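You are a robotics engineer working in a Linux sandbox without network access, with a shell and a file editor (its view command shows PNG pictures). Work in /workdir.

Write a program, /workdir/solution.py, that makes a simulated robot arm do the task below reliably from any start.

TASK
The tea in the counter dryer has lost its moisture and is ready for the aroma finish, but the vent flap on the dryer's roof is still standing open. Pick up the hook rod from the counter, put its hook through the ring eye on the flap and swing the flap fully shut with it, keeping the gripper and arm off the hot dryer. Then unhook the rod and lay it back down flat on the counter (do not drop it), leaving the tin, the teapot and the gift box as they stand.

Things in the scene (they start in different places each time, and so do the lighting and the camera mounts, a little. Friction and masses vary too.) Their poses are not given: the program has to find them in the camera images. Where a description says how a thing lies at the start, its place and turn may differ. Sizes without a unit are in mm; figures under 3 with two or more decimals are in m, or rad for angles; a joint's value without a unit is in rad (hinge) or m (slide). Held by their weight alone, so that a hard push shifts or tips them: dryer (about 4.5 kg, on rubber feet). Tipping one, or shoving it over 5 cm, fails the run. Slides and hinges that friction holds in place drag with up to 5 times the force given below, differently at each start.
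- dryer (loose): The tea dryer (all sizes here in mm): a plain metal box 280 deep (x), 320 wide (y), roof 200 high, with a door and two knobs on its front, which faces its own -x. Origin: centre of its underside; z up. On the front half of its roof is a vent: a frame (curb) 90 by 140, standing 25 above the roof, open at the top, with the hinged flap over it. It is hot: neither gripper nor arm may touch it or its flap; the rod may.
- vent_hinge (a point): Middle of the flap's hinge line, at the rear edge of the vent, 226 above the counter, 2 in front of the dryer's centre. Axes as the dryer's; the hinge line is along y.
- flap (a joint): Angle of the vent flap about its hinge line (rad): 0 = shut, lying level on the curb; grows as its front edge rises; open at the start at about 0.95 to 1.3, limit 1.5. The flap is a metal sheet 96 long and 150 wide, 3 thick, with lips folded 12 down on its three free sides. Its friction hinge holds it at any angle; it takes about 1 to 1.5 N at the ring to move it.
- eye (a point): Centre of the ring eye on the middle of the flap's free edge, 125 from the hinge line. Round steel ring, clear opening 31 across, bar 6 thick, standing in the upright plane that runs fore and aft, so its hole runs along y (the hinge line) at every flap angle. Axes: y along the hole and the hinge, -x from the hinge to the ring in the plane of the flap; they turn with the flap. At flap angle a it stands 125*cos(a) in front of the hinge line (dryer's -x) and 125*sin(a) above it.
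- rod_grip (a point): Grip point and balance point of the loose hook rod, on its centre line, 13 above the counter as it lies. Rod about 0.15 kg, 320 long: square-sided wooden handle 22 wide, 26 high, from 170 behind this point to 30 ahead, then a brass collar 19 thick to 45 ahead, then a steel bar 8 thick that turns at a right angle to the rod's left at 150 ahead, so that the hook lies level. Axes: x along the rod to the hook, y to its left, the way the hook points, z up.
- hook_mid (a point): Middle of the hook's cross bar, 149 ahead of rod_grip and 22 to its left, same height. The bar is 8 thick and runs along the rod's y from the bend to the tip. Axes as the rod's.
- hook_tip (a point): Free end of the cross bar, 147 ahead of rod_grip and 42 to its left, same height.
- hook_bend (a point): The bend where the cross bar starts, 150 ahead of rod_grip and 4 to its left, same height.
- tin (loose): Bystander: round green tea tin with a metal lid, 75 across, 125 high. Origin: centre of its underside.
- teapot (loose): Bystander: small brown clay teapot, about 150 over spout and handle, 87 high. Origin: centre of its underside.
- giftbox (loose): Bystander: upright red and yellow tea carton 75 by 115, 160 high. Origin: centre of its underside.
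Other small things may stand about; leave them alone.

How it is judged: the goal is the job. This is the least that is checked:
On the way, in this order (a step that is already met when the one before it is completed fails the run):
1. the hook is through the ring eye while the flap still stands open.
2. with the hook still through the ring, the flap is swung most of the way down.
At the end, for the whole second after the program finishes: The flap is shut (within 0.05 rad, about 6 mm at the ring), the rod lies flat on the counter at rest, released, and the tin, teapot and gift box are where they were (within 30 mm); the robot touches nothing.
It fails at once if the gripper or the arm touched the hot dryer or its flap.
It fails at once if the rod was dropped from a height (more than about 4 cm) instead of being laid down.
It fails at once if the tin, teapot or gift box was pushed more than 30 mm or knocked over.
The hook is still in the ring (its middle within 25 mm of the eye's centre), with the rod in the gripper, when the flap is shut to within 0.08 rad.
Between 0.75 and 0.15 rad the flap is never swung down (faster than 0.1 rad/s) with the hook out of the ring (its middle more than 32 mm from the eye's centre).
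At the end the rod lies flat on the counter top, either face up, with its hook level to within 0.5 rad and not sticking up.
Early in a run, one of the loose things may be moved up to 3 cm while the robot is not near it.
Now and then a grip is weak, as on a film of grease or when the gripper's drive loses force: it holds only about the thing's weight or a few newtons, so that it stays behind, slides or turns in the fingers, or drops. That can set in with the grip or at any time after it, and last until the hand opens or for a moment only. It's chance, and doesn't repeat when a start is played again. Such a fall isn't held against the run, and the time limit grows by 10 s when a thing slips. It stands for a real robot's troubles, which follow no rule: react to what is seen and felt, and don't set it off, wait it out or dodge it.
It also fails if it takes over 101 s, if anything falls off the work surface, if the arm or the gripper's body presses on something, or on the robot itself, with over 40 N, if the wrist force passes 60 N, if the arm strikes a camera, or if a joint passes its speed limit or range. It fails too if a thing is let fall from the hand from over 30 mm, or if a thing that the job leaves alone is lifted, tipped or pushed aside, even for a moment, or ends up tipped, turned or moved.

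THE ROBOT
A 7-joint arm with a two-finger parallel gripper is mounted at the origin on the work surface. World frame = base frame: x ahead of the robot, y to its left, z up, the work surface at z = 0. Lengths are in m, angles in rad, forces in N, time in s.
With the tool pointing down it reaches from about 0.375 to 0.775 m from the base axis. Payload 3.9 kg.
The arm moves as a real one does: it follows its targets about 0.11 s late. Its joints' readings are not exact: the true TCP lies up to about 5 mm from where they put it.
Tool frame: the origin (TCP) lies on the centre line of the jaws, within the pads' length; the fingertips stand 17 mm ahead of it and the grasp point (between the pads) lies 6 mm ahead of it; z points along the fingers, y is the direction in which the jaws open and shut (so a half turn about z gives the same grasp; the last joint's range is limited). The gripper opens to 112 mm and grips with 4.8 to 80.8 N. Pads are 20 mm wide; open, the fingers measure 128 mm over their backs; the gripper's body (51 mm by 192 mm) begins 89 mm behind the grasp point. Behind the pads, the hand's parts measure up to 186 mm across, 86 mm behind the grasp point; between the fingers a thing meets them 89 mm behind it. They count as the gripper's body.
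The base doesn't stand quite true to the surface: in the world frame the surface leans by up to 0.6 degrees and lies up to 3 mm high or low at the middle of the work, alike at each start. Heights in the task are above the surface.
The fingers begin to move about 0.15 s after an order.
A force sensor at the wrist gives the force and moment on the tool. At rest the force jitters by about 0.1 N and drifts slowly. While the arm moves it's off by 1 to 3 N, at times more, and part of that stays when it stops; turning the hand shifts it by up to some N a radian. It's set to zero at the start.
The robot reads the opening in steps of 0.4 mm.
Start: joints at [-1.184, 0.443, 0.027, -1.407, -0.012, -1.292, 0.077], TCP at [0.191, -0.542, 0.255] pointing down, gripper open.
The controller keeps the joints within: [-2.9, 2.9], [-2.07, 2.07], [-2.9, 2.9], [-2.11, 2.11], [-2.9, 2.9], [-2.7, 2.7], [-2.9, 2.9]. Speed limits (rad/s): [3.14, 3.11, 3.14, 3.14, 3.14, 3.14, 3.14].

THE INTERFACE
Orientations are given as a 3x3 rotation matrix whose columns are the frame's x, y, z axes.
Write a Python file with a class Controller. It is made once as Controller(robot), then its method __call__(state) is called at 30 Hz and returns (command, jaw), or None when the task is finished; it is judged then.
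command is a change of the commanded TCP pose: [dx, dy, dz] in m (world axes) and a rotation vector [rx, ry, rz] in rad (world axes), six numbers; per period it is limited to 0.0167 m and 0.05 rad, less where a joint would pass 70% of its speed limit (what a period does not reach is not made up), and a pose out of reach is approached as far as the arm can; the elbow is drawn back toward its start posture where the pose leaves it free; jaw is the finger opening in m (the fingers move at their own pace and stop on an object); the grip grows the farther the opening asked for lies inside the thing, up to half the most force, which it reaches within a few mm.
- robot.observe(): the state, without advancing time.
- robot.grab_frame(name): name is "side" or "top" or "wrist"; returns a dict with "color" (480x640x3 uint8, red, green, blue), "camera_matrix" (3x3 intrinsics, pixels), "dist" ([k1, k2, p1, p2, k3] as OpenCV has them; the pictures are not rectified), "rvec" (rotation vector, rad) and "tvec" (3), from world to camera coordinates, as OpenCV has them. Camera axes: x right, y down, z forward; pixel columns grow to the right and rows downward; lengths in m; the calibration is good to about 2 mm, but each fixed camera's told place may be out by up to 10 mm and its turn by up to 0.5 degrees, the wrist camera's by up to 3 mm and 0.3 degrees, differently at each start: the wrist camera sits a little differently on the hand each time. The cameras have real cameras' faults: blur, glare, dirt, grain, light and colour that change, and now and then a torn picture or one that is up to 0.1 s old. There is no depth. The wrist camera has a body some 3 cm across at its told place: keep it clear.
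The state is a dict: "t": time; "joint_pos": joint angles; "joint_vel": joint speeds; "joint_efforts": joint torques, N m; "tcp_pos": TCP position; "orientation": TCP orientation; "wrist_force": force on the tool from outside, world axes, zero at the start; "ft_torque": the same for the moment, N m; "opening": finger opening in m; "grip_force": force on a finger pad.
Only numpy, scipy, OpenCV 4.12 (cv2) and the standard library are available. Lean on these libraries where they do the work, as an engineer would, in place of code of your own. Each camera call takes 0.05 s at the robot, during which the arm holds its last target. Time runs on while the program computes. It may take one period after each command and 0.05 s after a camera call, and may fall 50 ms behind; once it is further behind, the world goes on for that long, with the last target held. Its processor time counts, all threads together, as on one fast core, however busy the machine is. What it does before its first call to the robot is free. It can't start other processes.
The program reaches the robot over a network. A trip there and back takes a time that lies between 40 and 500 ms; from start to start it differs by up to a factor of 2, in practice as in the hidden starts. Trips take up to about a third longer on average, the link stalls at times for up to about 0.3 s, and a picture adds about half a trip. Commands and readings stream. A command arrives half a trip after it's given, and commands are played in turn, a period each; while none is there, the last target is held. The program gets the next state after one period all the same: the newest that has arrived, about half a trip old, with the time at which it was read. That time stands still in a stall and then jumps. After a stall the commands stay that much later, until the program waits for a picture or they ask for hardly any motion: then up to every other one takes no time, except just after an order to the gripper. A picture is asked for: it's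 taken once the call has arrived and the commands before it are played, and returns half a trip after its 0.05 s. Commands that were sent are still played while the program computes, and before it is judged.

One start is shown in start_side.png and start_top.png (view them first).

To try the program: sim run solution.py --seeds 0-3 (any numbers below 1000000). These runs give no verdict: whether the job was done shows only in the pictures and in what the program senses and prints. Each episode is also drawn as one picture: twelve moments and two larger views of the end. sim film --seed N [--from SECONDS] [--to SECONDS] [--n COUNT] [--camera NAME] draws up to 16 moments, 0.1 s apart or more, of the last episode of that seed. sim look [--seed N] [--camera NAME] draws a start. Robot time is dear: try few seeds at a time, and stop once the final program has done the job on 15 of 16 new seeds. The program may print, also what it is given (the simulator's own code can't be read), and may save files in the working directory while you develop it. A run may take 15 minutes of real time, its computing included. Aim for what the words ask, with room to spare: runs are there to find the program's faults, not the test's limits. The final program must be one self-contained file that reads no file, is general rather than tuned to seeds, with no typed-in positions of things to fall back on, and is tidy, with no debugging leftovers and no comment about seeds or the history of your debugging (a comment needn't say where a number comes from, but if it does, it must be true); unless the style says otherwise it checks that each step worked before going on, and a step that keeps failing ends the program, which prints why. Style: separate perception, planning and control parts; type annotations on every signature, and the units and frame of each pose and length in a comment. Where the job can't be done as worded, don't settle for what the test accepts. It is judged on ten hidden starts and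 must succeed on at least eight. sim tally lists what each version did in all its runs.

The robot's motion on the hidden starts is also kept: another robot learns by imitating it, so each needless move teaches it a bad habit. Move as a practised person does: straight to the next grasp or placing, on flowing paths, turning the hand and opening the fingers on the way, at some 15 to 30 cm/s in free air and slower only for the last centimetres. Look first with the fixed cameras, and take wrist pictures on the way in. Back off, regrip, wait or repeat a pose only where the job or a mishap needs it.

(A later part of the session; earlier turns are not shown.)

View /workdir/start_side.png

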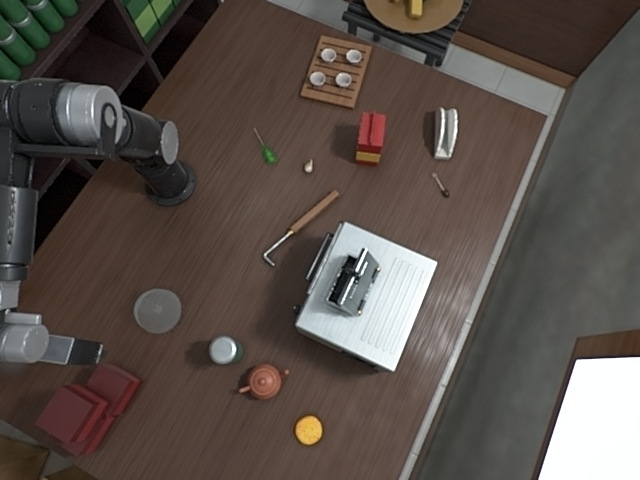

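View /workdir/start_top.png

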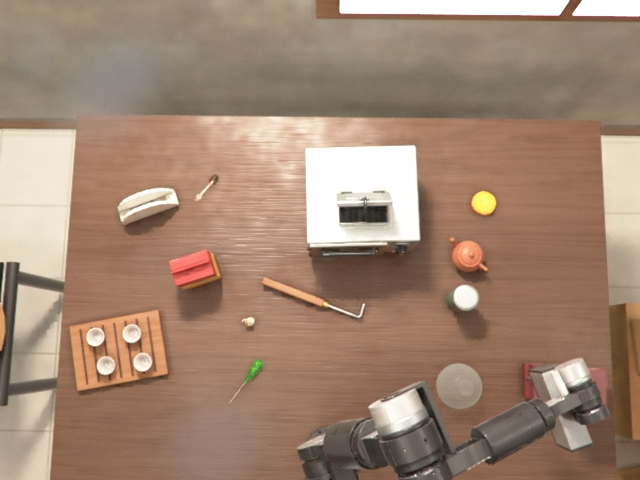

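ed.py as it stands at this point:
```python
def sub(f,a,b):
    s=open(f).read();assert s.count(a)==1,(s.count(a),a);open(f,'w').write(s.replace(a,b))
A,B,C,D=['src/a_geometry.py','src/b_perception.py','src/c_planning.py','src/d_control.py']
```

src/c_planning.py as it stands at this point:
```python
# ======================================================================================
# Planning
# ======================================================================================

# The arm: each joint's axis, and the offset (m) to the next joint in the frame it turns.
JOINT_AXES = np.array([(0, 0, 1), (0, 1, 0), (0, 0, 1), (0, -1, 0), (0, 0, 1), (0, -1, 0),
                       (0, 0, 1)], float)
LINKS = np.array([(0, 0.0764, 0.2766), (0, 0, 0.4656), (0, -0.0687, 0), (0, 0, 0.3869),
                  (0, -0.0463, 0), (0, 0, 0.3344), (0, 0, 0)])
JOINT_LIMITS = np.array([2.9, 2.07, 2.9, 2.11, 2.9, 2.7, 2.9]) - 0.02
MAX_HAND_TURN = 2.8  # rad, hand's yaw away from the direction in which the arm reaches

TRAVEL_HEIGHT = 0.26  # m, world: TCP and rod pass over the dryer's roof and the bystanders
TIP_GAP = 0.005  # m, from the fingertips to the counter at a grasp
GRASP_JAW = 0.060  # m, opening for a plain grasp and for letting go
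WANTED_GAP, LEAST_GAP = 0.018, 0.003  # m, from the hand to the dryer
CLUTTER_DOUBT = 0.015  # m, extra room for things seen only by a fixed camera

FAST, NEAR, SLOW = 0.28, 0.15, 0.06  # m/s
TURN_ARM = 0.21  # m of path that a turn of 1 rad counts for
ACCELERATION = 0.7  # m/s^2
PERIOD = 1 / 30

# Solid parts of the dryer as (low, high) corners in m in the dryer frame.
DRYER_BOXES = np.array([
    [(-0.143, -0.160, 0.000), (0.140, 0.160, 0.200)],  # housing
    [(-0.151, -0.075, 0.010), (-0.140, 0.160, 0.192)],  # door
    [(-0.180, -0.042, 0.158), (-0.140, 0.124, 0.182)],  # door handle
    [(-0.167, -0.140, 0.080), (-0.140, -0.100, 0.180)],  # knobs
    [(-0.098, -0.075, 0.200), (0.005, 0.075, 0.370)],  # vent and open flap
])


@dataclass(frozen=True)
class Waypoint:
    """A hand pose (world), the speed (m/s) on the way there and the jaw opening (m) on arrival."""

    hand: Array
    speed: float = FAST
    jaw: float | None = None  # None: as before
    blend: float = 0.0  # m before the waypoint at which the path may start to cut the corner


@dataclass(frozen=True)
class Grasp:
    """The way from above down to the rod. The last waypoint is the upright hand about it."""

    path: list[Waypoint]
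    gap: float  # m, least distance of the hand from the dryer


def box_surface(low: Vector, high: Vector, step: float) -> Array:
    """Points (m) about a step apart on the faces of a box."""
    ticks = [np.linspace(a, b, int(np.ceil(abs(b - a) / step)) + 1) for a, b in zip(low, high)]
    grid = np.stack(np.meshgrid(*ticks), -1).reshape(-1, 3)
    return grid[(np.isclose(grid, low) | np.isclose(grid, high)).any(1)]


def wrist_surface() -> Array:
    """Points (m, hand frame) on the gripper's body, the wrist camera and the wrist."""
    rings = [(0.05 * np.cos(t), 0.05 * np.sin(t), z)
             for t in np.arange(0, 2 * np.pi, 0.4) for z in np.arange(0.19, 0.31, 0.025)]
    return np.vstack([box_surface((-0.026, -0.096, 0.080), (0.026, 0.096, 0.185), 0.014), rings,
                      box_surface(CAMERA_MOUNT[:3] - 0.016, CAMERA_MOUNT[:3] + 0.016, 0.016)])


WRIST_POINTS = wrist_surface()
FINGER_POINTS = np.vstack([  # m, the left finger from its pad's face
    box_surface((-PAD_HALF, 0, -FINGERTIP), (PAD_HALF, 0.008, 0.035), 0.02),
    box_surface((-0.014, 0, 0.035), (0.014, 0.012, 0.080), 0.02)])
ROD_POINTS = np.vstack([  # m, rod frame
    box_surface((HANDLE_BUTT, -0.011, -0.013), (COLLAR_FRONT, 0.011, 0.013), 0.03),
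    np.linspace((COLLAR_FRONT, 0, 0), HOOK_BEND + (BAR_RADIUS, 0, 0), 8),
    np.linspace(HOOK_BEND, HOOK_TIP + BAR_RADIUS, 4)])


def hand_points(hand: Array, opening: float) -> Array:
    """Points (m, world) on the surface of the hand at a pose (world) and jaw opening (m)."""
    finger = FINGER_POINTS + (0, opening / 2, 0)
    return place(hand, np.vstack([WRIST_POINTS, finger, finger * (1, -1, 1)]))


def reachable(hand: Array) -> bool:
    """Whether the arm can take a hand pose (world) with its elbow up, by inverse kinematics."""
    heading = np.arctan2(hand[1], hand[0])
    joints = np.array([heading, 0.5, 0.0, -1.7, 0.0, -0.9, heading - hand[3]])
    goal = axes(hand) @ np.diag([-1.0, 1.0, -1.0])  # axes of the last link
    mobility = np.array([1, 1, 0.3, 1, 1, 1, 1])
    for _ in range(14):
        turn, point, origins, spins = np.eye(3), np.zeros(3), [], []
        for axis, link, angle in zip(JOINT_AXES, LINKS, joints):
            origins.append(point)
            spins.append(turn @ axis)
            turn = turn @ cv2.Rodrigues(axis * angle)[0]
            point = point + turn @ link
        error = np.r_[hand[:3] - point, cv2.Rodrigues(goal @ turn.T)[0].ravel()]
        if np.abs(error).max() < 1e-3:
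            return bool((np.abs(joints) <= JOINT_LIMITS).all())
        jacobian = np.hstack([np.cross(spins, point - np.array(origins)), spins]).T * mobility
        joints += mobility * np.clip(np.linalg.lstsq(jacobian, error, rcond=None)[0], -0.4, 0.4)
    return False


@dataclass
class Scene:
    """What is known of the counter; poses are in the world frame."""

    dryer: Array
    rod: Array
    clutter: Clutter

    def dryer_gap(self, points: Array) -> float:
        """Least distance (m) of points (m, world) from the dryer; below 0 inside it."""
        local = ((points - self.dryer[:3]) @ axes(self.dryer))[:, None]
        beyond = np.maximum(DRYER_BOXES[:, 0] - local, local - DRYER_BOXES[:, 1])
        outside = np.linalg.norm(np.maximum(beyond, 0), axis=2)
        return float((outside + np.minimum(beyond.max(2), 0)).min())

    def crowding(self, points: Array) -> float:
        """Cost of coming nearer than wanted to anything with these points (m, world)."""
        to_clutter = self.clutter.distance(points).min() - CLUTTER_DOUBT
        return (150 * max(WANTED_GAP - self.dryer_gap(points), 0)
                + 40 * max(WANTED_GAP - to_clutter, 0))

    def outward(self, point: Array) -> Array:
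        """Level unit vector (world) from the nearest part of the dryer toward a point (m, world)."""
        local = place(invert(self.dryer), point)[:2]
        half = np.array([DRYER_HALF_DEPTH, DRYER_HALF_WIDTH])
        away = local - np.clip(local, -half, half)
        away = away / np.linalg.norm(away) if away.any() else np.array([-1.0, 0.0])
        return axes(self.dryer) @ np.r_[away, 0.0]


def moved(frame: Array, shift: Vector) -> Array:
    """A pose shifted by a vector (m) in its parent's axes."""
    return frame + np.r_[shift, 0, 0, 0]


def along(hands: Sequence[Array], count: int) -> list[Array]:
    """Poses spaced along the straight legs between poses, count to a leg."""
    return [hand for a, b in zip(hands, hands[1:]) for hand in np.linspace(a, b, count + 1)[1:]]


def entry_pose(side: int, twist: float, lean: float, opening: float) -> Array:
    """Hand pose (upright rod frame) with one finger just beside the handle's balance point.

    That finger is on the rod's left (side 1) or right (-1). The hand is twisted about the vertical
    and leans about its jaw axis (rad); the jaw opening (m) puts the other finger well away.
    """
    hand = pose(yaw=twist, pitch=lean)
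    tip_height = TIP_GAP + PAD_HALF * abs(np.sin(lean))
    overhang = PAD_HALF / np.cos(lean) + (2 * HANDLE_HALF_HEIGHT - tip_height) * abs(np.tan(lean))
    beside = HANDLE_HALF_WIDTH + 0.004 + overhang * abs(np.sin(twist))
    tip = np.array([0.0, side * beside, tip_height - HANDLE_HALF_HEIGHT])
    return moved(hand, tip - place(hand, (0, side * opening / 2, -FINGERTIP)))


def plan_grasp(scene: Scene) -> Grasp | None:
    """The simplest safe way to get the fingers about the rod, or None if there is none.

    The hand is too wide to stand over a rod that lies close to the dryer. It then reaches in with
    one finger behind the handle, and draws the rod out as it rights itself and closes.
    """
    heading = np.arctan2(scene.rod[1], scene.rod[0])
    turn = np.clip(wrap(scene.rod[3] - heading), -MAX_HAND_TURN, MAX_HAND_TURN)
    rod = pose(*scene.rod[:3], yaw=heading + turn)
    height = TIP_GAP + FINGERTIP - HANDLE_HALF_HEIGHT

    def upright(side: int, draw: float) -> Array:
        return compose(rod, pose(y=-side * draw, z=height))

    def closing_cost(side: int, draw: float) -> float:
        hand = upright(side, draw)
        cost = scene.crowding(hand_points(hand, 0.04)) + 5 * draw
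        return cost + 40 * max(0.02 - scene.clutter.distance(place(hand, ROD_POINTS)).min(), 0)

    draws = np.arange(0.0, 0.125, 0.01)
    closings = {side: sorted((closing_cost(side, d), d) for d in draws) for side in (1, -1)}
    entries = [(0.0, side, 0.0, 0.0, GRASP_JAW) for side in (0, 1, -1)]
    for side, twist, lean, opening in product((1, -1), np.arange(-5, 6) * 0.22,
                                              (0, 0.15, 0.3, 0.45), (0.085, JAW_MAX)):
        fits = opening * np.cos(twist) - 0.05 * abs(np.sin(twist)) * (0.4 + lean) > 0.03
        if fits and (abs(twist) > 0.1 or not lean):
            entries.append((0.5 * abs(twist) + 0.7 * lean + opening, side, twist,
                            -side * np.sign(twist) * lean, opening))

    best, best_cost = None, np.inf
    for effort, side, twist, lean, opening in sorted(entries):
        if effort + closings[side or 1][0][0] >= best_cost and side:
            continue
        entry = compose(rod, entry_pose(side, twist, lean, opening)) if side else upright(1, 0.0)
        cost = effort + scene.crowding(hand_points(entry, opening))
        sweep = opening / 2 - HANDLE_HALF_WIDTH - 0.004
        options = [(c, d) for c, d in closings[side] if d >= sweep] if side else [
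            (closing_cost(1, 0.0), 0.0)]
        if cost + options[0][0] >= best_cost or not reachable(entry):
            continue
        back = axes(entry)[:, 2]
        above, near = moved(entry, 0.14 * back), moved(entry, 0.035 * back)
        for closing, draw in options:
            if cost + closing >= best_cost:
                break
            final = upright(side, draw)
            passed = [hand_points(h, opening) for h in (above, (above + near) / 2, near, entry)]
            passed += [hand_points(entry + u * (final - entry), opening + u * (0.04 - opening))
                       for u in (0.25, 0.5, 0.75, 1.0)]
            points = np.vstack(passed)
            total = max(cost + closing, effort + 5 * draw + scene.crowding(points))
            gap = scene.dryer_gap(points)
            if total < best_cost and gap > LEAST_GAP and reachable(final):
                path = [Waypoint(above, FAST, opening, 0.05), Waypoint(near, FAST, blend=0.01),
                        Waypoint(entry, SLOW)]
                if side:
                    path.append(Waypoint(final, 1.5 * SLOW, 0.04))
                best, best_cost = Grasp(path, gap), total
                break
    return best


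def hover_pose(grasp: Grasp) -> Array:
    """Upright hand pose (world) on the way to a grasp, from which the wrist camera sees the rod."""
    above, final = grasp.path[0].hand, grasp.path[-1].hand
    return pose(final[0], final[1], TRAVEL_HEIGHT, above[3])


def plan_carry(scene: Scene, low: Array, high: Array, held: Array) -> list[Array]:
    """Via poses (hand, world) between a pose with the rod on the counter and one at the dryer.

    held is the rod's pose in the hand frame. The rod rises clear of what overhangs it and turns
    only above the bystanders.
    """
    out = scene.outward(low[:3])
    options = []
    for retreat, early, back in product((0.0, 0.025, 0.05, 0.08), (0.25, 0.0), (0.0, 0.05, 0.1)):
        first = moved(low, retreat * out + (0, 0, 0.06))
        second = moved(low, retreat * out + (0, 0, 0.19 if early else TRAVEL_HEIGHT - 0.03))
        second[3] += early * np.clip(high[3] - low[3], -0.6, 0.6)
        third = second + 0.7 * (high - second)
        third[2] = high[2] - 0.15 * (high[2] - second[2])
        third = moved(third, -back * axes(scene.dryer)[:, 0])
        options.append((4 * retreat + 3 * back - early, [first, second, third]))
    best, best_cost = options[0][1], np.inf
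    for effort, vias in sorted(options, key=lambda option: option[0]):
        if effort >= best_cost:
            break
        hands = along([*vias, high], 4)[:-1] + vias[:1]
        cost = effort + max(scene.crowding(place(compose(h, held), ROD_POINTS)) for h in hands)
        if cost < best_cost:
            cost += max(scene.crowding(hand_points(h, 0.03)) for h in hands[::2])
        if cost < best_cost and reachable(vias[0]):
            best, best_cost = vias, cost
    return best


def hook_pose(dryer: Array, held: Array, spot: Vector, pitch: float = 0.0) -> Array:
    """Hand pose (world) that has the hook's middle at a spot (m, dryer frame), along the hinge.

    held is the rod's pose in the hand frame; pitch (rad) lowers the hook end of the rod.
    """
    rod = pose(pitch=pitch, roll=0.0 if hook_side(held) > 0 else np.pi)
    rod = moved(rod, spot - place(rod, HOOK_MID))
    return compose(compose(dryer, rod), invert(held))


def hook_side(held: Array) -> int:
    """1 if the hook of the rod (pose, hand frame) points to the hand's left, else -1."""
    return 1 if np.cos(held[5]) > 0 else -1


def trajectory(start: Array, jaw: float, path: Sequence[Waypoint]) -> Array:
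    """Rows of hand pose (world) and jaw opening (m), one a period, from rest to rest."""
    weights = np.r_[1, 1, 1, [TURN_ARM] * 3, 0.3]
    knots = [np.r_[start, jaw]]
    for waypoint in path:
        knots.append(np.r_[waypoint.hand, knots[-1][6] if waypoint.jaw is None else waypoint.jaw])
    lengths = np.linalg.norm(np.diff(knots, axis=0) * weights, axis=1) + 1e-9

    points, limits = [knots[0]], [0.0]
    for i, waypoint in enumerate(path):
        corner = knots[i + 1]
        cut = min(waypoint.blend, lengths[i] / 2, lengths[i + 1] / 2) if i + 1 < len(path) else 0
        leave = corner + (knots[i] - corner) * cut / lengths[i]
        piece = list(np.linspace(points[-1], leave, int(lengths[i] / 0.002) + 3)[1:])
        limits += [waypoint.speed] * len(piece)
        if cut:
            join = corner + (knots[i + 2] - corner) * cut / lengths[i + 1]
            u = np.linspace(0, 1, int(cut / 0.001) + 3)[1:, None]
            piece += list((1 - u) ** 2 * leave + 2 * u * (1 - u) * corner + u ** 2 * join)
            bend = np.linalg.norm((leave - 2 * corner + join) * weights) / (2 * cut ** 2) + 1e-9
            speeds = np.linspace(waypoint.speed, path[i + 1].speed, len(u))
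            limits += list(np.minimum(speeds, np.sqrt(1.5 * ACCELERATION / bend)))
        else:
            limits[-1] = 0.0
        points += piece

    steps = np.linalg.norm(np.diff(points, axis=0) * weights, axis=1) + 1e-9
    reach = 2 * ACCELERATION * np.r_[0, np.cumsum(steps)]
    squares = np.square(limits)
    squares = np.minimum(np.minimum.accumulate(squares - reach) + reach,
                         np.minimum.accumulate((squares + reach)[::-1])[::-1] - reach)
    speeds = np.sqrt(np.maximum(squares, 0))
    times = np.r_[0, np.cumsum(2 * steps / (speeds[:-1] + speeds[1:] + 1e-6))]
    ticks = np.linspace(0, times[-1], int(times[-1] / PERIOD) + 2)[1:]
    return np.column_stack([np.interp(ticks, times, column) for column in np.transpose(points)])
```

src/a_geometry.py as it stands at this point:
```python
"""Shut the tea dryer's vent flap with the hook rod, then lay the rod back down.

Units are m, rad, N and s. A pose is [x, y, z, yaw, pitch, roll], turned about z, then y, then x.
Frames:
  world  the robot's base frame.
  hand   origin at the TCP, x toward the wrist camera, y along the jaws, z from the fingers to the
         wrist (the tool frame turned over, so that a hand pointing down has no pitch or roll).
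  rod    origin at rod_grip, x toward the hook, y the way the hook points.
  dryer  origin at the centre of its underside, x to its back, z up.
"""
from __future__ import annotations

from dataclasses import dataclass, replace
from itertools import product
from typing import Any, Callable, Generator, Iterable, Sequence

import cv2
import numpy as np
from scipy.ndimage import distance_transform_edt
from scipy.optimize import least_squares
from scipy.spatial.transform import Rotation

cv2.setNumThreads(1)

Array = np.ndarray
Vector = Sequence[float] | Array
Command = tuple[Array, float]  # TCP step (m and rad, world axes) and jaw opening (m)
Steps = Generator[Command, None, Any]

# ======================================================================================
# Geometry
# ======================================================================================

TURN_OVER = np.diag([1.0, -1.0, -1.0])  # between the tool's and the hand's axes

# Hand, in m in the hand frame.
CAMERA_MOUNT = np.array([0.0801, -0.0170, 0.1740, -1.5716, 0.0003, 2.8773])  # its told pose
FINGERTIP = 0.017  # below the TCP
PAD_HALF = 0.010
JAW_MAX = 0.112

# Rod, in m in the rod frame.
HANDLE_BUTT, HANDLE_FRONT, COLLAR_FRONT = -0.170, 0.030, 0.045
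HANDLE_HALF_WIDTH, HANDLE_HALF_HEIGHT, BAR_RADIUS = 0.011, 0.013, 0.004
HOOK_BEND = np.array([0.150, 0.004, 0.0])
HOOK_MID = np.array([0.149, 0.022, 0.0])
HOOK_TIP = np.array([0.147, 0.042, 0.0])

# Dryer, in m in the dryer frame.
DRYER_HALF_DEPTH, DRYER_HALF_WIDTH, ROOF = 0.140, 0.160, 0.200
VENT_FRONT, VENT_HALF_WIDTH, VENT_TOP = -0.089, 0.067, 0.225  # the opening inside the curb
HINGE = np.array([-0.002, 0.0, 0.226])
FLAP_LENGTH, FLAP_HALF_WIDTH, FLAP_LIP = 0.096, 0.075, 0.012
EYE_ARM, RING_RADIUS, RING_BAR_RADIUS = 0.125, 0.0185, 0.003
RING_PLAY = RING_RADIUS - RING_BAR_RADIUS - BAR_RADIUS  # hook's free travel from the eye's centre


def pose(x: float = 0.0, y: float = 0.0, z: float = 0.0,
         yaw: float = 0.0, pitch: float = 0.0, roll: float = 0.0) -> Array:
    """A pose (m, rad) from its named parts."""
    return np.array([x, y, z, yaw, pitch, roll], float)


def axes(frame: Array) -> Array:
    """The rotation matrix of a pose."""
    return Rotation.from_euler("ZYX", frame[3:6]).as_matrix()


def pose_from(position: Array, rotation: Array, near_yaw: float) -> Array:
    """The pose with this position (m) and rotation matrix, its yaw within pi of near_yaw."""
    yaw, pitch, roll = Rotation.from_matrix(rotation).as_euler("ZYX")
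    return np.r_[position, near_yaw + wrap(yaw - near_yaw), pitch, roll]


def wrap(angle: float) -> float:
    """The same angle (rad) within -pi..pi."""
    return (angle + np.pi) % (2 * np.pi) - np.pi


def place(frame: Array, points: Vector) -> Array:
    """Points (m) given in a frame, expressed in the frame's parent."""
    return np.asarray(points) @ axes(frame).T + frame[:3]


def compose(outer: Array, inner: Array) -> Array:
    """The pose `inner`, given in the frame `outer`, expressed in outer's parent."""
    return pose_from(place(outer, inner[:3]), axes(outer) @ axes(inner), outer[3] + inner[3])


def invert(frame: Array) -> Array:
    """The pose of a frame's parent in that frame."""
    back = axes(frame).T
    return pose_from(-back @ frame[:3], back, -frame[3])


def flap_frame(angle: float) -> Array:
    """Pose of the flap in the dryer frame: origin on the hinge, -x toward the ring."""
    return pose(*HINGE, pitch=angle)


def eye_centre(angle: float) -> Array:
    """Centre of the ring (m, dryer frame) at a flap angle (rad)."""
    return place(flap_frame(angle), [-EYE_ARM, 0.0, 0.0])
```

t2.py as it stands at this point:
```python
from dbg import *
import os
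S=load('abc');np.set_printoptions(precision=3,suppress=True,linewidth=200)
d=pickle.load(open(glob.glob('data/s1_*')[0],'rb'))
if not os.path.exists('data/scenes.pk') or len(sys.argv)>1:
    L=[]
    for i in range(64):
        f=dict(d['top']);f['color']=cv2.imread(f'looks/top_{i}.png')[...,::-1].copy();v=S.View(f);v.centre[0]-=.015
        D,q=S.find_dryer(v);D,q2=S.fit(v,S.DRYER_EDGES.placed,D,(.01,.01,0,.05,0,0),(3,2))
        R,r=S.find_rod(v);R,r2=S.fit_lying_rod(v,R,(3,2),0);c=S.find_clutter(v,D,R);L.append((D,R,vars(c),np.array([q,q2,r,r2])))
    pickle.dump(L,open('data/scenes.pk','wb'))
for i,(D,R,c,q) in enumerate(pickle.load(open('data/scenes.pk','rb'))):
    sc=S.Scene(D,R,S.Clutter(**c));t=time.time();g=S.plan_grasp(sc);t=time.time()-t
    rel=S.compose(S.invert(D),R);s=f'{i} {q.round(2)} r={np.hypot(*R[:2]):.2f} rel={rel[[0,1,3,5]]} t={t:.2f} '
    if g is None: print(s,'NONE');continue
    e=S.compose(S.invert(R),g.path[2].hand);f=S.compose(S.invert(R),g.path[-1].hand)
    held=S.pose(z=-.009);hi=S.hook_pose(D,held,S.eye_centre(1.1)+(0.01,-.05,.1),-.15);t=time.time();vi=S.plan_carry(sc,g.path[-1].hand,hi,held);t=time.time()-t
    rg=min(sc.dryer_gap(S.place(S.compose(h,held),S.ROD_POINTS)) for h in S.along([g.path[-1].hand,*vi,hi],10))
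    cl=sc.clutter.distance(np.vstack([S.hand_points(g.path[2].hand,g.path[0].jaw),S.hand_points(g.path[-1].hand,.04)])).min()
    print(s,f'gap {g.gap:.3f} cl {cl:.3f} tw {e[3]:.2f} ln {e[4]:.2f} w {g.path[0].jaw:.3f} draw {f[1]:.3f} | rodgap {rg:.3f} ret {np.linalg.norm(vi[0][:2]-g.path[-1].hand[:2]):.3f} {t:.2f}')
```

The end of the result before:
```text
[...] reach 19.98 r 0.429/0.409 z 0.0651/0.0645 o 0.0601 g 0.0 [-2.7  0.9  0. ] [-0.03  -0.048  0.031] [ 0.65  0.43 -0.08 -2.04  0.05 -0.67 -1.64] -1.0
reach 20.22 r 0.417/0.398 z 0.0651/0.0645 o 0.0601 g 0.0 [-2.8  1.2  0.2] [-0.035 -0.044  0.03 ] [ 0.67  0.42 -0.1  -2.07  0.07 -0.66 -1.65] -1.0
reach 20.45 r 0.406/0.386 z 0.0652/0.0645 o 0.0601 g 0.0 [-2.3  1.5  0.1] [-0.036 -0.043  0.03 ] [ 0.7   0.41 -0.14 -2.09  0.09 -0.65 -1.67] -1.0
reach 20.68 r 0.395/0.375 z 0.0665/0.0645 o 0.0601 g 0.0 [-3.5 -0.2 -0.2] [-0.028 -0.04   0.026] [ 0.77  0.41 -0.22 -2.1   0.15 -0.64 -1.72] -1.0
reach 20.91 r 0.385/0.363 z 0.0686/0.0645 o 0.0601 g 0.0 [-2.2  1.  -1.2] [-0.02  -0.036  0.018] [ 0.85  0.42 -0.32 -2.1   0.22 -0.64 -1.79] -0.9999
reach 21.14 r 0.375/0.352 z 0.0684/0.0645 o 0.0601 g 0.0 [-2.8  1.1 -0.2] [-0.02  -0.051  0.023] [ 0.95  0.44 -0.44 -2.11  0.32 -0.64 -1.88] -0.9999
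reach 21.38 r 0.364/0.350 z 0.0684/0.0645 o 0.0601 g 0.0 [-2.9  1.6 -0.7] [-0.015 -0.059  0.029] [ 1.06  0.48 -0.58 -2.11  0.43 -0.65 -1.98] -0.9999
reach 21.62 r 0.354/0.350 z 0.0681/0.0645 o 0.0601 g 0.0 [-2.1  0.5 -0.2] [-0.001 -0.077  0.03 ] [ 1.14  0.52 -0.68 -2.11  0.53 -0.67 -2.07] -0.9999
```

```bash
cd /workdir; python3 - <<'E'
from ed import *
s=open(C).read()
a=s.index("# The arm: each joint's axis");b=s.index("TRAVEL_HEIGHT =")
s=s[:a]+'''SHOULDER = np.array([0.0, 0.0, 0.277])  # m, world
WRIST_ABOVE_TCP = 0.334  # m, along the hand's z
WRIST_RANGE = (0.39, 0.82)  # m, from the shoulder
MAX_HAND_TURN = 2.7  # rad, hand's yaw away from the direction in which the arm reaches

'''+s[b:]
a=s.index("def reachable");b=s.index("@dataclass\nclass Scene")
s=s[:a]+'''def reachable(hand: Array, spare: float = 0.0) -> bool:
    """Whether the arm can take a hand pose (world), with a distance (m) to spare at the wrist."""
    wrist = place(hand, (0, 0, WRIST_ABOVE_TCP)) - SHOULDER
    return (WRIST_RANGE[0] + spare < np.linalg.norm(wrist) < WRIST_RANGE[1] - spare
            and abs(hand[3] - np.arctan2(hand[1], hand[0])) < MAX_HAND_TURN + 0.1)


'''+s[b:]
a=s.index("    def dryer_gap");b=s.index("    def outward")
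s=s[:a]+'''    def dryer_gap(self, points: Array) -> float:
        """Least distance (m) of points (m, world) from the dryer, up to 4 cm; below 0 inside it."""
        local = (points - self.dryer[:3]) @ axes(self.dryer)
        low, high = DRYER_BOXES[:, 0], DRYER_BOXES[:, 1]
        local = local[((local > low.min(0) - 0.04) & (local < high.max(0) + 0.04)).all(1)][:, None]
        beyond = np.maximum(low - local, local - high)
        outside = np.sqrt((np.maximum(beyond, 0) ** 2).sum(2))
        return float((outside + np.minimum(beyond.max(2), 0)).min(initial=0.04))

    def crowding(self, points: Array) -> float:
        """Cost of coming nearer than wanted to anything with these points (m, world).

        It is at least UNSAFE if they might touch the dryer.
        """
        gap = self.dryer_gap(points)
        to_clutter = self.clutter.distance(points).min() - CLUTTER_DOUBT
        return (100 * max(WANTED_GAP - gap, 0) + 40 * max(WANTED_GAP - to_clutter, 0)
                + UNSAFE * (gap < LEAST_GAP))

'''+s[b:]
a=s.index("def entry_pose");b=s.index("def hover_pose")
s=s[:a]+'''def entry_pose(side: int, twist: float, lean: float, opening: float) -> Array:
    """Hand pose with one finger just beside the handle, in a level frame on the rod's centre line.

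    That finger is on the rod's left (side 1) or right (-1). The hand is twisted about the vertical
    and leans about its jaw axis (rad); the jaw opening (m) puts the other finger well away.
    """
    hand = pose(yaw=twist, pitch=lean)
    tip_height = TIP_GAP + PAD_HALF * abs(np.sin(lean))
    overhang = PAD_HALF / np.cos(lean) + (2 * HANDLE_HALF_HEIGHT - tip_height) * abs(np.tan(lean))
    beside = HANDLE_HALF_WIDTH + FINGER_SLACK + overhang * abs(np.sin(twist))
    tip = np.array([0.0, side * beside, tip_height - HANDLE_HALF_HEIGHT])
    return moved(hand, tip - place(hand, (0, side * opening / 2, -FINGERTIP)))


def reach_ins(side: int) -> list[tuple[float, Array, float]]:
    """Ways to put a finger on one side of the rod, plainest first.

    Each is an effort, a hand pose (as from entry_pose) and a jaw opening (m).
    """
    ways = []
    for twist, lean, opening in product(np.arange(-5, 6) * 0.21, (0, 0.2, 0.4, 0.55),
                                        (0.085, JAW_MAX)):
        straddles = opening * np.cos(twist) - 0.05 * abs(np.sin(twist)) * (0.4 + lean) > 0.03
        if straddles and (twist or not lean):
            entry = entry_pose(side, twist, -side * np.sign(twist) * lean, opening)
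            ways.append((0.2 + 0.5 * abs(twist) + 0.6 * lean + opening, entry, opening))
    return sorted(ways, key=lambda way: way[0])


REACH_INS = {side: reach_ins(side) for side in (1, -1)}


def plan_grasp_at(scene: Scene, spot: float) -> Grasp | None:
    """The simplest safe grasp a distance (m) ahead of the rod's balance point, if there is one.

    The hand is too wide to stand over a rod that lies close to the dryer. It then reaches in with
    one finger behind the rod, and draws the rod out as it rights itself and closes.
    """
    centre = place(scene.rod, (spot, 0, 0))
    heading = np.arctan2(centre[1], centre[0])
    turn = np.clip(wrap(scene.rod[3] - heading), -MAX_HAND_TURN, MAX_HAND_TURN)
    rod = pose(*centre, yaw=heading + turn)
    plain = pose(z=TIP_GAP + FINGERTIP - HANDLE_HALF_HEIGHT)

    def closings(side: int) -> list[tuple[float, float, Array]]:
        """Cost, distance drawn (m) and upright hand pose (world) of each place to close at."""
        options = []
        for draw in np.arange(0.0, 0.125, 0.01):
            hand = compose(rod, moved(plain, (0, -side * draw, 0)))
            if reachable(hand):
                drawn = place(scene.rod, ROD_POINTS) + hand[:3] - compose(rod, plain)[:3]
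                brush = 40 * max(0.02 - scene.clutter.distance(drawn).min(), 0) * (draw > 0)
                options.append((scene.crowding(hand_points(hand, CAGE_JAW)) + 5 * draw + brush,
                                draw, hand))
        return sorted(options, key=lambda option: option[0])

    best, best_cost = None, UNSAFE
    away = scene.outward(centre) @ axes(rod)[:, 1]
    for side in (-1, 1) if away > 0 else (1, -1):
        endings = closings(side)
        for effort, offset, opening in [(0.0, plain, GRASP_JAW)] + REACH_INS[side]:
            tight = offset is not plain
            sweep = opening / 2 - HANDLE_HALF_WIDTH - FINGER_SLACK
            usable = [e for e in endings if (e[1] >= sweep if tight else e[1] == 0)]
            entry = compose(rod, offset)
            if not usable or effort + usable[0][0] >= best_cost or not reachable(entry):
                continue
            closing, draw, final = usable[0]
            if effort + 5 * draw + scene.crowding(hand_points(entry, opening)) >= best_cost:
                continue
            back = axes(entry)[:, 2]
            above, near = moved(entry, 0.13 * back), moved(entry, 0.035 * back)
            passed = [hand_points(h, opening) for h in (above, (above + near) / 2, near)]
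            passed += [hand_points(entry + u * (final - entry), opening + u * (CAGE_JAW - opening))
                       for u in (0.0, 0.33, 0.67)]
            cost = effort + max(closing, 5 * draw + scene.crowding(np.vstack(passed)))
            if cost < best_cost and reachable(above):
                best, best_cost = Grasp(above, near, entry, final, opening, tight, spot), cost
    return best


def plan_grasp(scene: Scene) -> Grasp | None:
    """A grasp at the rod's balance point or, failing that, one by which to drag the rod out."""
    return next(filter(None, (plan_grasp_at(scene, spot) for spot in GRASP_SPOTS)), None)


'''+s[b:]
a=s.index("@dataclass(frozen=True)\nclass Grasp");b=s.index("def box_surface")
s=s[:a]+'''@dataclass(frozen=True)
class Grasp:
    """Hand poses (world) on the way down to the rod."""

    above: Array
    near: Array  # fingertips just above the handle's height
    entry: Array  # fingers beside the rod
    final: Array  # upright and centred on the rod
    opening: float  # m
    tight: bool  # whether a finger goes close behind the rod to draw it out
    spot: float  # m, ahead of the rod's balance point


'''+s[b:]
open(C,'w').write(s)
sub(C,'''    above, final = grasp.path[0].hand, grasp.path[-1].hand
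    return pose(final[0], final[1], TRAVEL_HEIGHT, above[3])''','''    x, y, _ = place(grasp.final, (-grasp.spot, 0, 0))
    return pose(x, y, TRAVEL_HEIGHT, grasp.above[3])''')
sub(C,"TIP_GAP = 0.005  # m, from the fingertips to the counter at a grasp\n","""TIP_GAP = 0.0055  # m, from the fingertips to the counter at a grasp
FINGER_SLACK = 0.004  # m, from the handle to a finger that reaches in behind it
GRASP_SPOTS = (0.0, -0.07, -0.14, 0.12)  # m, ahead of the balance point, in order of preference
CAGE_JAW = 0.036  # m, opening that holds the rod loosely between the fingers
""")
sub(C,"CLUTTER_DOUBT =","UNSAFE = 10.0  # cost of a move that must not be made\nCLUTTER_DOUBT =")
sub(A,'''    return Rotation.from_euler("ZYX", frame[3:6]).as_matrix()''','''    yaw, pitch, roll = (cv2.Rodrigues(axis * angle)[0]
                        for axis, angle in zip(np.eye(3)[::-1], frame[3:6]))
    return yaw @ pitch @ roll''')
sub(A,'''    yaw, pitch, roll = Rotation.from_matrix(rotation).as_euler("ZYX")
''','''    yaw, roll = np.arctan2(rotation[1, 0], rotation[0, 0]), np.arctan2(*rotation[2, 1:])
    pitch = -np.arcsin(np.clip(rotation[2, 0], -1, 1))
''')
s=open('t2.py').read()
s=s.replace('g.path[2].hand','g.entry').replace('g.path[-1].hand','g.final').replace('g.path[0].jaw','g.opening').replace("gap {g.gap:.3f}","spot {g.spot} gap {min(sc.dryer_gap(S.hand_points(h,w)) for h,w in((g.entry,g.opening),(g.near,g.opening),(g.final,.036))):.3f}")
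open('t2.py','w').write(s)
E
python3 t2.py | sed 's/\[[^]]*\] r=/r=/'
```

```text
0 r=0.54 rel=[-0.235  0.098 -1.867  0.   ] t=0.04  spot 0.0 gap 0.019 cl 0.020 tw -0.21 ln 0.40 w 0.112 draw -0.070 | rodgap 0.004 ret 0.000 0.08
1 r=0.49 rel=[-0.249  0.017  1.588  0.   ] t=0.05  spot 0.0 gap 0.022 cl 0.079 tw 0.21 ln 0.55 w 0.112 draw 0.050 | rodgap 0.012 ret 0.000 0.01
2 r=0.49 rel=[-0.311  0.088  2.194  0.   ] t=0.03  spot 0.0 gap 0.038 cl 0.092 tw 0.00 ln -0.00 w 0.060 draw 0.000 | rodgap 0.031 ret 0.000 0.01
3 r=0.51 rel=[-0.275 -0.063 -0.971  0.   ] t=0.03  spot 0.0 gap 0.024 cl 0.148 tw 0.00 ln -0.00 w 0.085 draw -0.030 | rodgap 0.021 ret 0.000 0.01
4 r=0.45 rel=[-0.229 -0.18   1.54   0.   ] t=0.04  spot 0.0 gap 0.021 cl 0.152 tw -0.21 ln -0.00 w 0.112 draw 0.050 | rodgap 0.010 ret 0.000 0.01
5 r=0.56 rel=[-0.25   0.071  1.581  0.   ] t=0.04  spot 0.0 gap 0.014 cl 0.056 tw -0.00 ln -0.00 w 0.112 draw 0.050 | rodgap 0.012 ret 0.000 0.01
6 r=0.60 rel=[-0.161  0.208 -2.211  0.   ] t=0.05  spot 0.0 gap 0.022 cl 0.062 tw 0.21 ln -0.40 w 0.085 draw -0.080 | rodgap 0.019 ret 0.000 0.01
7 r=0.50 rel=[-0.315  0.05  -0.291  0.   ] t=0.03  spot 0.0 gap 0.040 cl 0.090 tw -0.00 ln -0.00 w 0.060 draw 0.000 | rodgap 0.012 ret 0.050 0.02
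8 r=0.49 rel=[-0.287 -0.023  0.49   0.   ] t=0.03  spot 0.0 gap 0.020 cl 0.080 tw -0.00 ln -0.00 w 0.085 draw 0.030 | rodgap 0.011 ret 0.050 0.02
9 r=0.56 rel=[-0.223  0.143  1.091  0.   ] t=0.05  spot 0.0 gap 0.017 cl 0.049 tw -0.21 ln -0.40 w 0.112 draw 0.070 | rodgap 0.009 ret 0.000 0.07
10 r=0.49 rel=[-0.328 -0.035  0.95   0.   ] t=0.03  spot 0.0 gap 0.040 cl 0.062 tw 0.00 ln -0.00 w 0.060 draw 0.000 | rodgap 0.010 ret 0.000 0.01
11 r=0.55 rel=[-0.313  0.242  2.437  0.   ] t=0.03  spot 0.0 gap 0.040 cl 0.040 tw 0.00 ln -0.00 w 0.060 draw 0.000 | rodgap 0.027 ret 0.025 0.01
12 r=0.53 rel=[-0.146 -0.222  0.104  0.   ] t=0.05  spot 0.0 gap 0.024 cl 0.085 tw 0.21 ln -0.40 w 0.112 draw -0.060 | rodgap 0.028 ret 0.000 0.01
13 r=0.54 rel=[-0.281  0.127  2.224  0.   ] t=0.03  spot 0.0 gap 0.038 cl 0.040 tw -0.00 ln -0.00 w 0.060 draw 0.000 | rodgap 0.020 ret 0.025 0.01
14 r=0.61 rel=[-0.203  0.013  1.425  0.   ] t=0.06  spot 0.0 gap 0.011 cl 0.077 tw -0.84 ln -0.55 w 0.112 draw 0.100 | rodgap 0.010 ret 0.000 0.01
15 r=0.52 rel=[-0.167 -0.28   0.266  0.   ] t=0.03  spot 0.0 gap 0.032 cl 0.074 tw 0.00 ln -0.00 w 0.060 draw 0.000 | rodgap 0.022 ret 0.000 0.01
16 r=0.55 rel=[-0.17  -0.253 -0.256  0.   ] t=0.03  spot 0.0 gap 0.028 cl 0.072 tw 0.00 ln -0.00 w 0.085 draw -0.030 | rodgap 0.040 ret 0.000 0.01
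17 r=0.50 rel=[-0.301 -0.052 -0.144  0.   ] t=0.03  spot 0.0 gap 0.036 cl 0.175 tw 0.00 ln -0.00 w 0.060 draw 0.000 | rodgap 0.002 ret 0.080 0.03
18 r=0.48 rel=[-0.258 -0.159 -0.666  0.   ] t=0.03  spot 0.0 gap 0.028 cl 0.168 tw -0.00 ln -0.00 w 0.085 draw -0.030 | rodgap 0.025 ret 0.000 0.01
19 r=0.51 rel=[-0.283  0.024  0.775  0.   ] t=0.03  spot 0.0 gap 0.031 cl 0.081 tw 0.00 ln -0.00 w 0.085 draw 0.030 | rodgap 0.017 ret 0.000 0.01
20 r=0.45 rel=[-0.336 -0.152 -1.496  0.   ] t=0.03  spot 0.0 gap 0.040 cl 0.174 tw 0.00 ln -0.00 w 0.060 draw 0.000 | rodgap 0.040 ret 0.000 0.01
21 r=0.59 rel=[-0.215  0.059 -1.694  0.   ] t=0.15  spot -0.07 gap 0.006 cl 0.025 tw 0.84 ln -0.40 w 0.112 draw -0.090 | rodgap 0.019 ret 0.080 0.10
22 r=0.43 rel=[-0.285  0.256  0.885  0.   ] t=0.03  spot 0.0 gap 0.040 cl 0.108 tw 0.00 ln -0.00 w 0.060 draw 0.000 | rodgap 0.017 ret 0.000 0.01
23 r=0.56 rel=[-0.319  0.135  0.658  0.   ] t=0.03  spot 0.0 gap 0.040 cl 0.052 tw 0.00 ln -0.00 w 0.060 draw 0.000 | rodgap 0.040 ret 0.000 0.01
24 r=0.54 rel=[-0.188 -0.049 -1.616  0.   ] t=0.26  spot 0.12 gap 0.019 cl 0.091 tw -0.21 ln 0.40 w 0.085 draw -0.090 | rodgap 0.040 ret 0.000 0.01
25 r=0.47 rel=[-0.322 -0.023 -0.202  0.   ] t=0.04  spot 0.0 gap 0.040 cl 0.041 tw 0.00 ln -0.00 w 0.060 draw -0.000 | rodgap 0.014 ret 0.050 0.02
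26 r=0.49 rel=[-0.278  0.149  1.473  0.   ] t=0.04  spot 0.0 gap 0.031 cl 0.143 tw -0.00 ln -0.00 w 0.085 draw 0.030 | rodgap 0.016 ret 0.000 0.01
27 r=0.64 rel=[-0.218  0.255  1.615  0.   ] t=0.04  spot 0.0 gap 0.040 cl 0.077 tw -0.00 ln -0.00 w 0.060 draw 0.000 | rodgap 0.026 ret 0.000 0.01
28 r=0.44 rel=[-0.192 -0.332  0.5    0.   ] t=0.04  spot 0.0 gap 0.040 cl 0.095 tw 0.00 ln -0.00 w 0.060 draw 0.000 | rodgap 0.030 ret 0.000 0.01
29 r=0.55 rel=[-0.184 -0.245 -1.405  0.   ] t=0.04  spot 0.0 gap 0.040 cl 0.080 tw -0.00 ln -0.00 w 0.060 draw 0.000 | rodgap 0.040 ret 0.080 0.04
30 r=0.60 rel=[-0.14   0.314  2.761  0.   ] t=0.05  spot 0.0 gap 0.021 cl 0.034 tw -0.42 ln -0.20 w 0.112 draw 0.060 | rodgap 0.007 ret 0.050 0.02
31 r=0.51 rel=[-0.257 -0.01  -1.152  0.   ] t=0.03  spot 0.0 gap 0.017 cl 0.130 tw 0.00 ln -0.00 w 0.112 draw -0.050 | rodgap 0.019 ret 0.000 0.01
32 r=0.55 rel=[-0.228  0.034  0.986  0.   ] t=0.04  spot 0.0 gap 0.019 cl 0.096 tw -0.21 ln -0.40 w 0.085 draw 0.080 | rodgap 0.036 ret 0.000 0.01
33 r=0.45 rel=[-0.292 -0.145  0.261  0.   ] t=0.03  spot 0.0 gap 0.026 cl 0.062 tw 0.00 ln -0.00 w 0.060 draw 0.000 | rodgap 0.006 ret 0.050 0.02
34 r=0.46 rel=[-0.314  0.14  -0.227  0.   ] t=0.03  spot 0.0 gap 0.040 cl 0.044 tw 0.00 ln -0.00 w 0.060 draw 0.000 | rodgap 0.010 ret 0.050 0.02
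35 r=0.48 rel=[-0.233  0.133 -1.682  0.   ] t=0.06  spot 0.0 gap 0.018 cl 0.142 tw 0.21 ln -0.55 w 0.112 draw -0.060 | rodgap 0.031 ret 0.000 0.01
36 r=0.62 rel=[-0.177  0.223  1.466  0.   ] t=0.03  spot 0.0 gap 0.027 cl 0.120 tw 0.00 ln -0.00 w 0.060 draw 0.000 | rodgap 0.021 ret 0.025 0.01
37 r=0.48 rel=[-0.305 -0.007 -0.513  0.   ] t=0.04  spot 0.0 gap 0.040 cl 0.136 tw 0.00 ln -0.00 w 0.060 draw 0.000 | rodgap 0.005 ret 0.050 0.02
38 r=0.59 rel=[-0.24  -0.162  2.108  0.   ] t=0.04  spot 0.0 gap 0.020 cl 0.068 tw 0.00 ln -0.00 w 0.112 draw 0.050 | rodgap 0.029 ret 0.025 0.01
39 r=0.54 rel=[-0.203  0.014 -1.606  0.   ] t=0.21  spot -0.14 gap 0.019 cl 0.048 tw 0.21 ln -0.55 w 0.112 draw -0.100 | rodgap 0.032 ret 0.000 0.02
40 r=0.50 rel=[-0.285 -0.035  1.79   0.   ] t=0.04  spot 0.0 gap 0.033 cl 0.049 tw 0.00 ln -0.00 w 0.085 draw 0.030 | rodgap 0.021 ret 0.000 0.01
41 r=0.61 rel=[-0.198 -0.177  2.259  0.   ] t=0.07  spot 0.0 gap 0.022 cl 0.102 tw -0.84 ln -0.55 w 0.112 draw 0.070 | rodgap 0.016 ret 0.000 0.01
42 r=0.59 rel=[-0.207  0.278  1.405  0.   ] t=0.04  spot 0.0 gap 0.040 cl 0.062 tw 0.00 ln -0.00 w 0.060 draw 0.000 | rodgap 0.025 ret 0.000 0.04
43 r=0.44 rel=[-0.254  0.045 -1.827  0.   ] t=0.04  spot 0.0 gap 0.023 cl 0.104 tw -0.21 ln 0.20 w 0.112 draw -0.050 | rodgap 0.014 ret 0.025 0.01
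44 r=0.55 rel=[-0.07   0.343 -2.142  0.   ] t=0.03  spot 0.0 gap 0.040 cl 0.062 tw 0.00 ln -0.00 w 0.060 draw 0.000 | rodgap -0.007 ret 0.025 0.10
45 r=0.54 rel=[-0.235 -0.025  1.277  0.   ] t=0.05  spot 0.0 gap 0.023 cl 0.049 tw -0.21 ln -0.40 w 0.112 draw 0.070 | rodgap 0.010 ret 0.000 0.01
46 r=0.60 rel=[-0.189 -0.223 -0.286  0.   ] t=0.04  spot 0.0 gap 0.018 cl 0.023 tw -0.00 ln -0.00 w 0.112 draw -0.050 | rodgap 0.039 ret 0.000 0.01
47 r=0.46 rel=[-0.305 -0.167  0.632  0.   ] t=0.03  spot 0.0 gap 0.040 cl 0.062 tw 0.00 ln -0.00 w 0.060 draw 0.000 | rodgap 0.012 ret 0.050 0.02
48 r=0.51 rel=[-0.296  0.302  2.055  0.   ] t=0.03  spot 0.0 gap 0.040 cl 0.093 tw 0.00 ln -0.00 w 0.060 draw 0.000 | rodgap 0.036 ret 0.000 0.01
49 r=0.53 rel=[-0.227 -0.149 -0.659  0.   ] t=0.04  spot 0.0 gap 0.022 cl 0.113 tw 0.21 ln -0.20 w 0.085 draw -0.070 | rodgap 0.032 ret 0.000 0.01
50 r=0.50 rel=[-0.288  0.044 -0.676  0.   ] t=0.04  spot 0.0 gap 0.028 cl 0.095 tw 0.00 ln -0.00 w 0.060 draw 0.000 | rodgap -0.001 ret 0.080 0.03
51 r=0.49 rel=[-0.206 -0.1   -1.075  0.   ] t=0.06  spot 0.0 gap 0.005 cl 0.077 tw 0.63 ln -0.20 w 0.112 draw -0.090 | rodgap 0.033 ret 0.025 0.01
52 r=0.53 rel=[-0.249  0.042 -1.165  0.   ] t=0.04  spot 0.0 gap 0.022 cl 0.045 tw 0.21 ln -0.20 w 0.112 draw -0.060 | rodgap 0.024 ret 0.000 0.01
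53 r=0.59 rel=[-0.145  0.298 -2.564  0.   ] t=0.03  spot 0.0 gap 0.040 cl 0.062 tw 0.00 ln -0.00 w 0.060 draw 0.000 | rodgap 0.040 ret 0.000 0.04
54 r=0.58 rel=[-0.194  0.017  1.331  0.   ] t=0.13  spot -0.07 gap 0.018 cl 0.092 tw -0.84 ln -0.55 w 0.112 draw 0.090 | rodgap 0.010 ret 0.000 0.01
55 r=0.57 rel=[-0.21  -0.103 -0.732  0.   ] t=0.05  spot 0.0 gap 0.020 cl 0.147 tw 0.21 ln -0.40 w 0.085 draw -0.090 | rodgap 0.025 ret 0.000 0.01
56 r=0.55 rel=[-0.178  0.189  0.276  0.   ] t=0.06  spot 0.0 gap 0.013 cl 0.064 tw -0.42 ln -0.40 w 0.085 draw 0.080 | rodgap 0.005 ret 0.000 0.01
57 r=0.58 rel=[-0.149 -0.237  0.084  0.   ] t=0.04  spot 0.0 gap 0.020 cl 0.009 tw 0.00 ln -0.00 w 0.112 draw -0.050 | rodgap 0.030 ret 0.000 0.01
58 r=0.43 rel=[-0.256 -0.267  0.887  0.   ] t=0.03  spot 0.0 gap 0.040 cl 0.062 tw -0.00 ln -0.00 w 0.060 draw 0.000 | rodgap 0.014 ret 0.050 0.02
59 r=0.52 rel=[-0.224 -0.127  1.8    0.   ] t=0.08  spot 0.0 gap 0.026 cl 0.034 tw 0.42 ln 0.55 w 0.112 draw 0.070 | rodgap 0.014 ret 0.000 0.01
60 r=0.63 rel=[-0.015  0.313 -1.65   0.   ] t=0.04  spot 0.0 gap 0.040 cl 0.117 tw 0.00 ln -0.00 w 0.060 draw -0.000 | rodgap -0.012 ret 0.080 0.10
61 r=0.54 rel=[-0.171  0.235  0.959  0.   ] t=0.04  spot 0.0 gap 0.020 cl 0.062 tw 0.21 ln -0.00 w 0.085 draw 0.040 | rodgap 0.011 ret 0.000 0.06
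62 r=0.48 rel=[-0.299  0.037 -0.136  0.   ] t=0.04  spot 0.0 gap 0.024 cl 0.124 tw -0.00 ln -0.00 w 0.060 draw 0.000 | rodgap 0.000 ret 0.080 0.04
63 r=0.48 rel=[-0.254 -0.101  1.518  0.   ] t=0.04  spot 0.0 gap 0.019 cl 0.140 tw -0.00 ln -0.00 w 0.085 draw 0.030 | rodgap 0.010 ret 0.000 0.01
```

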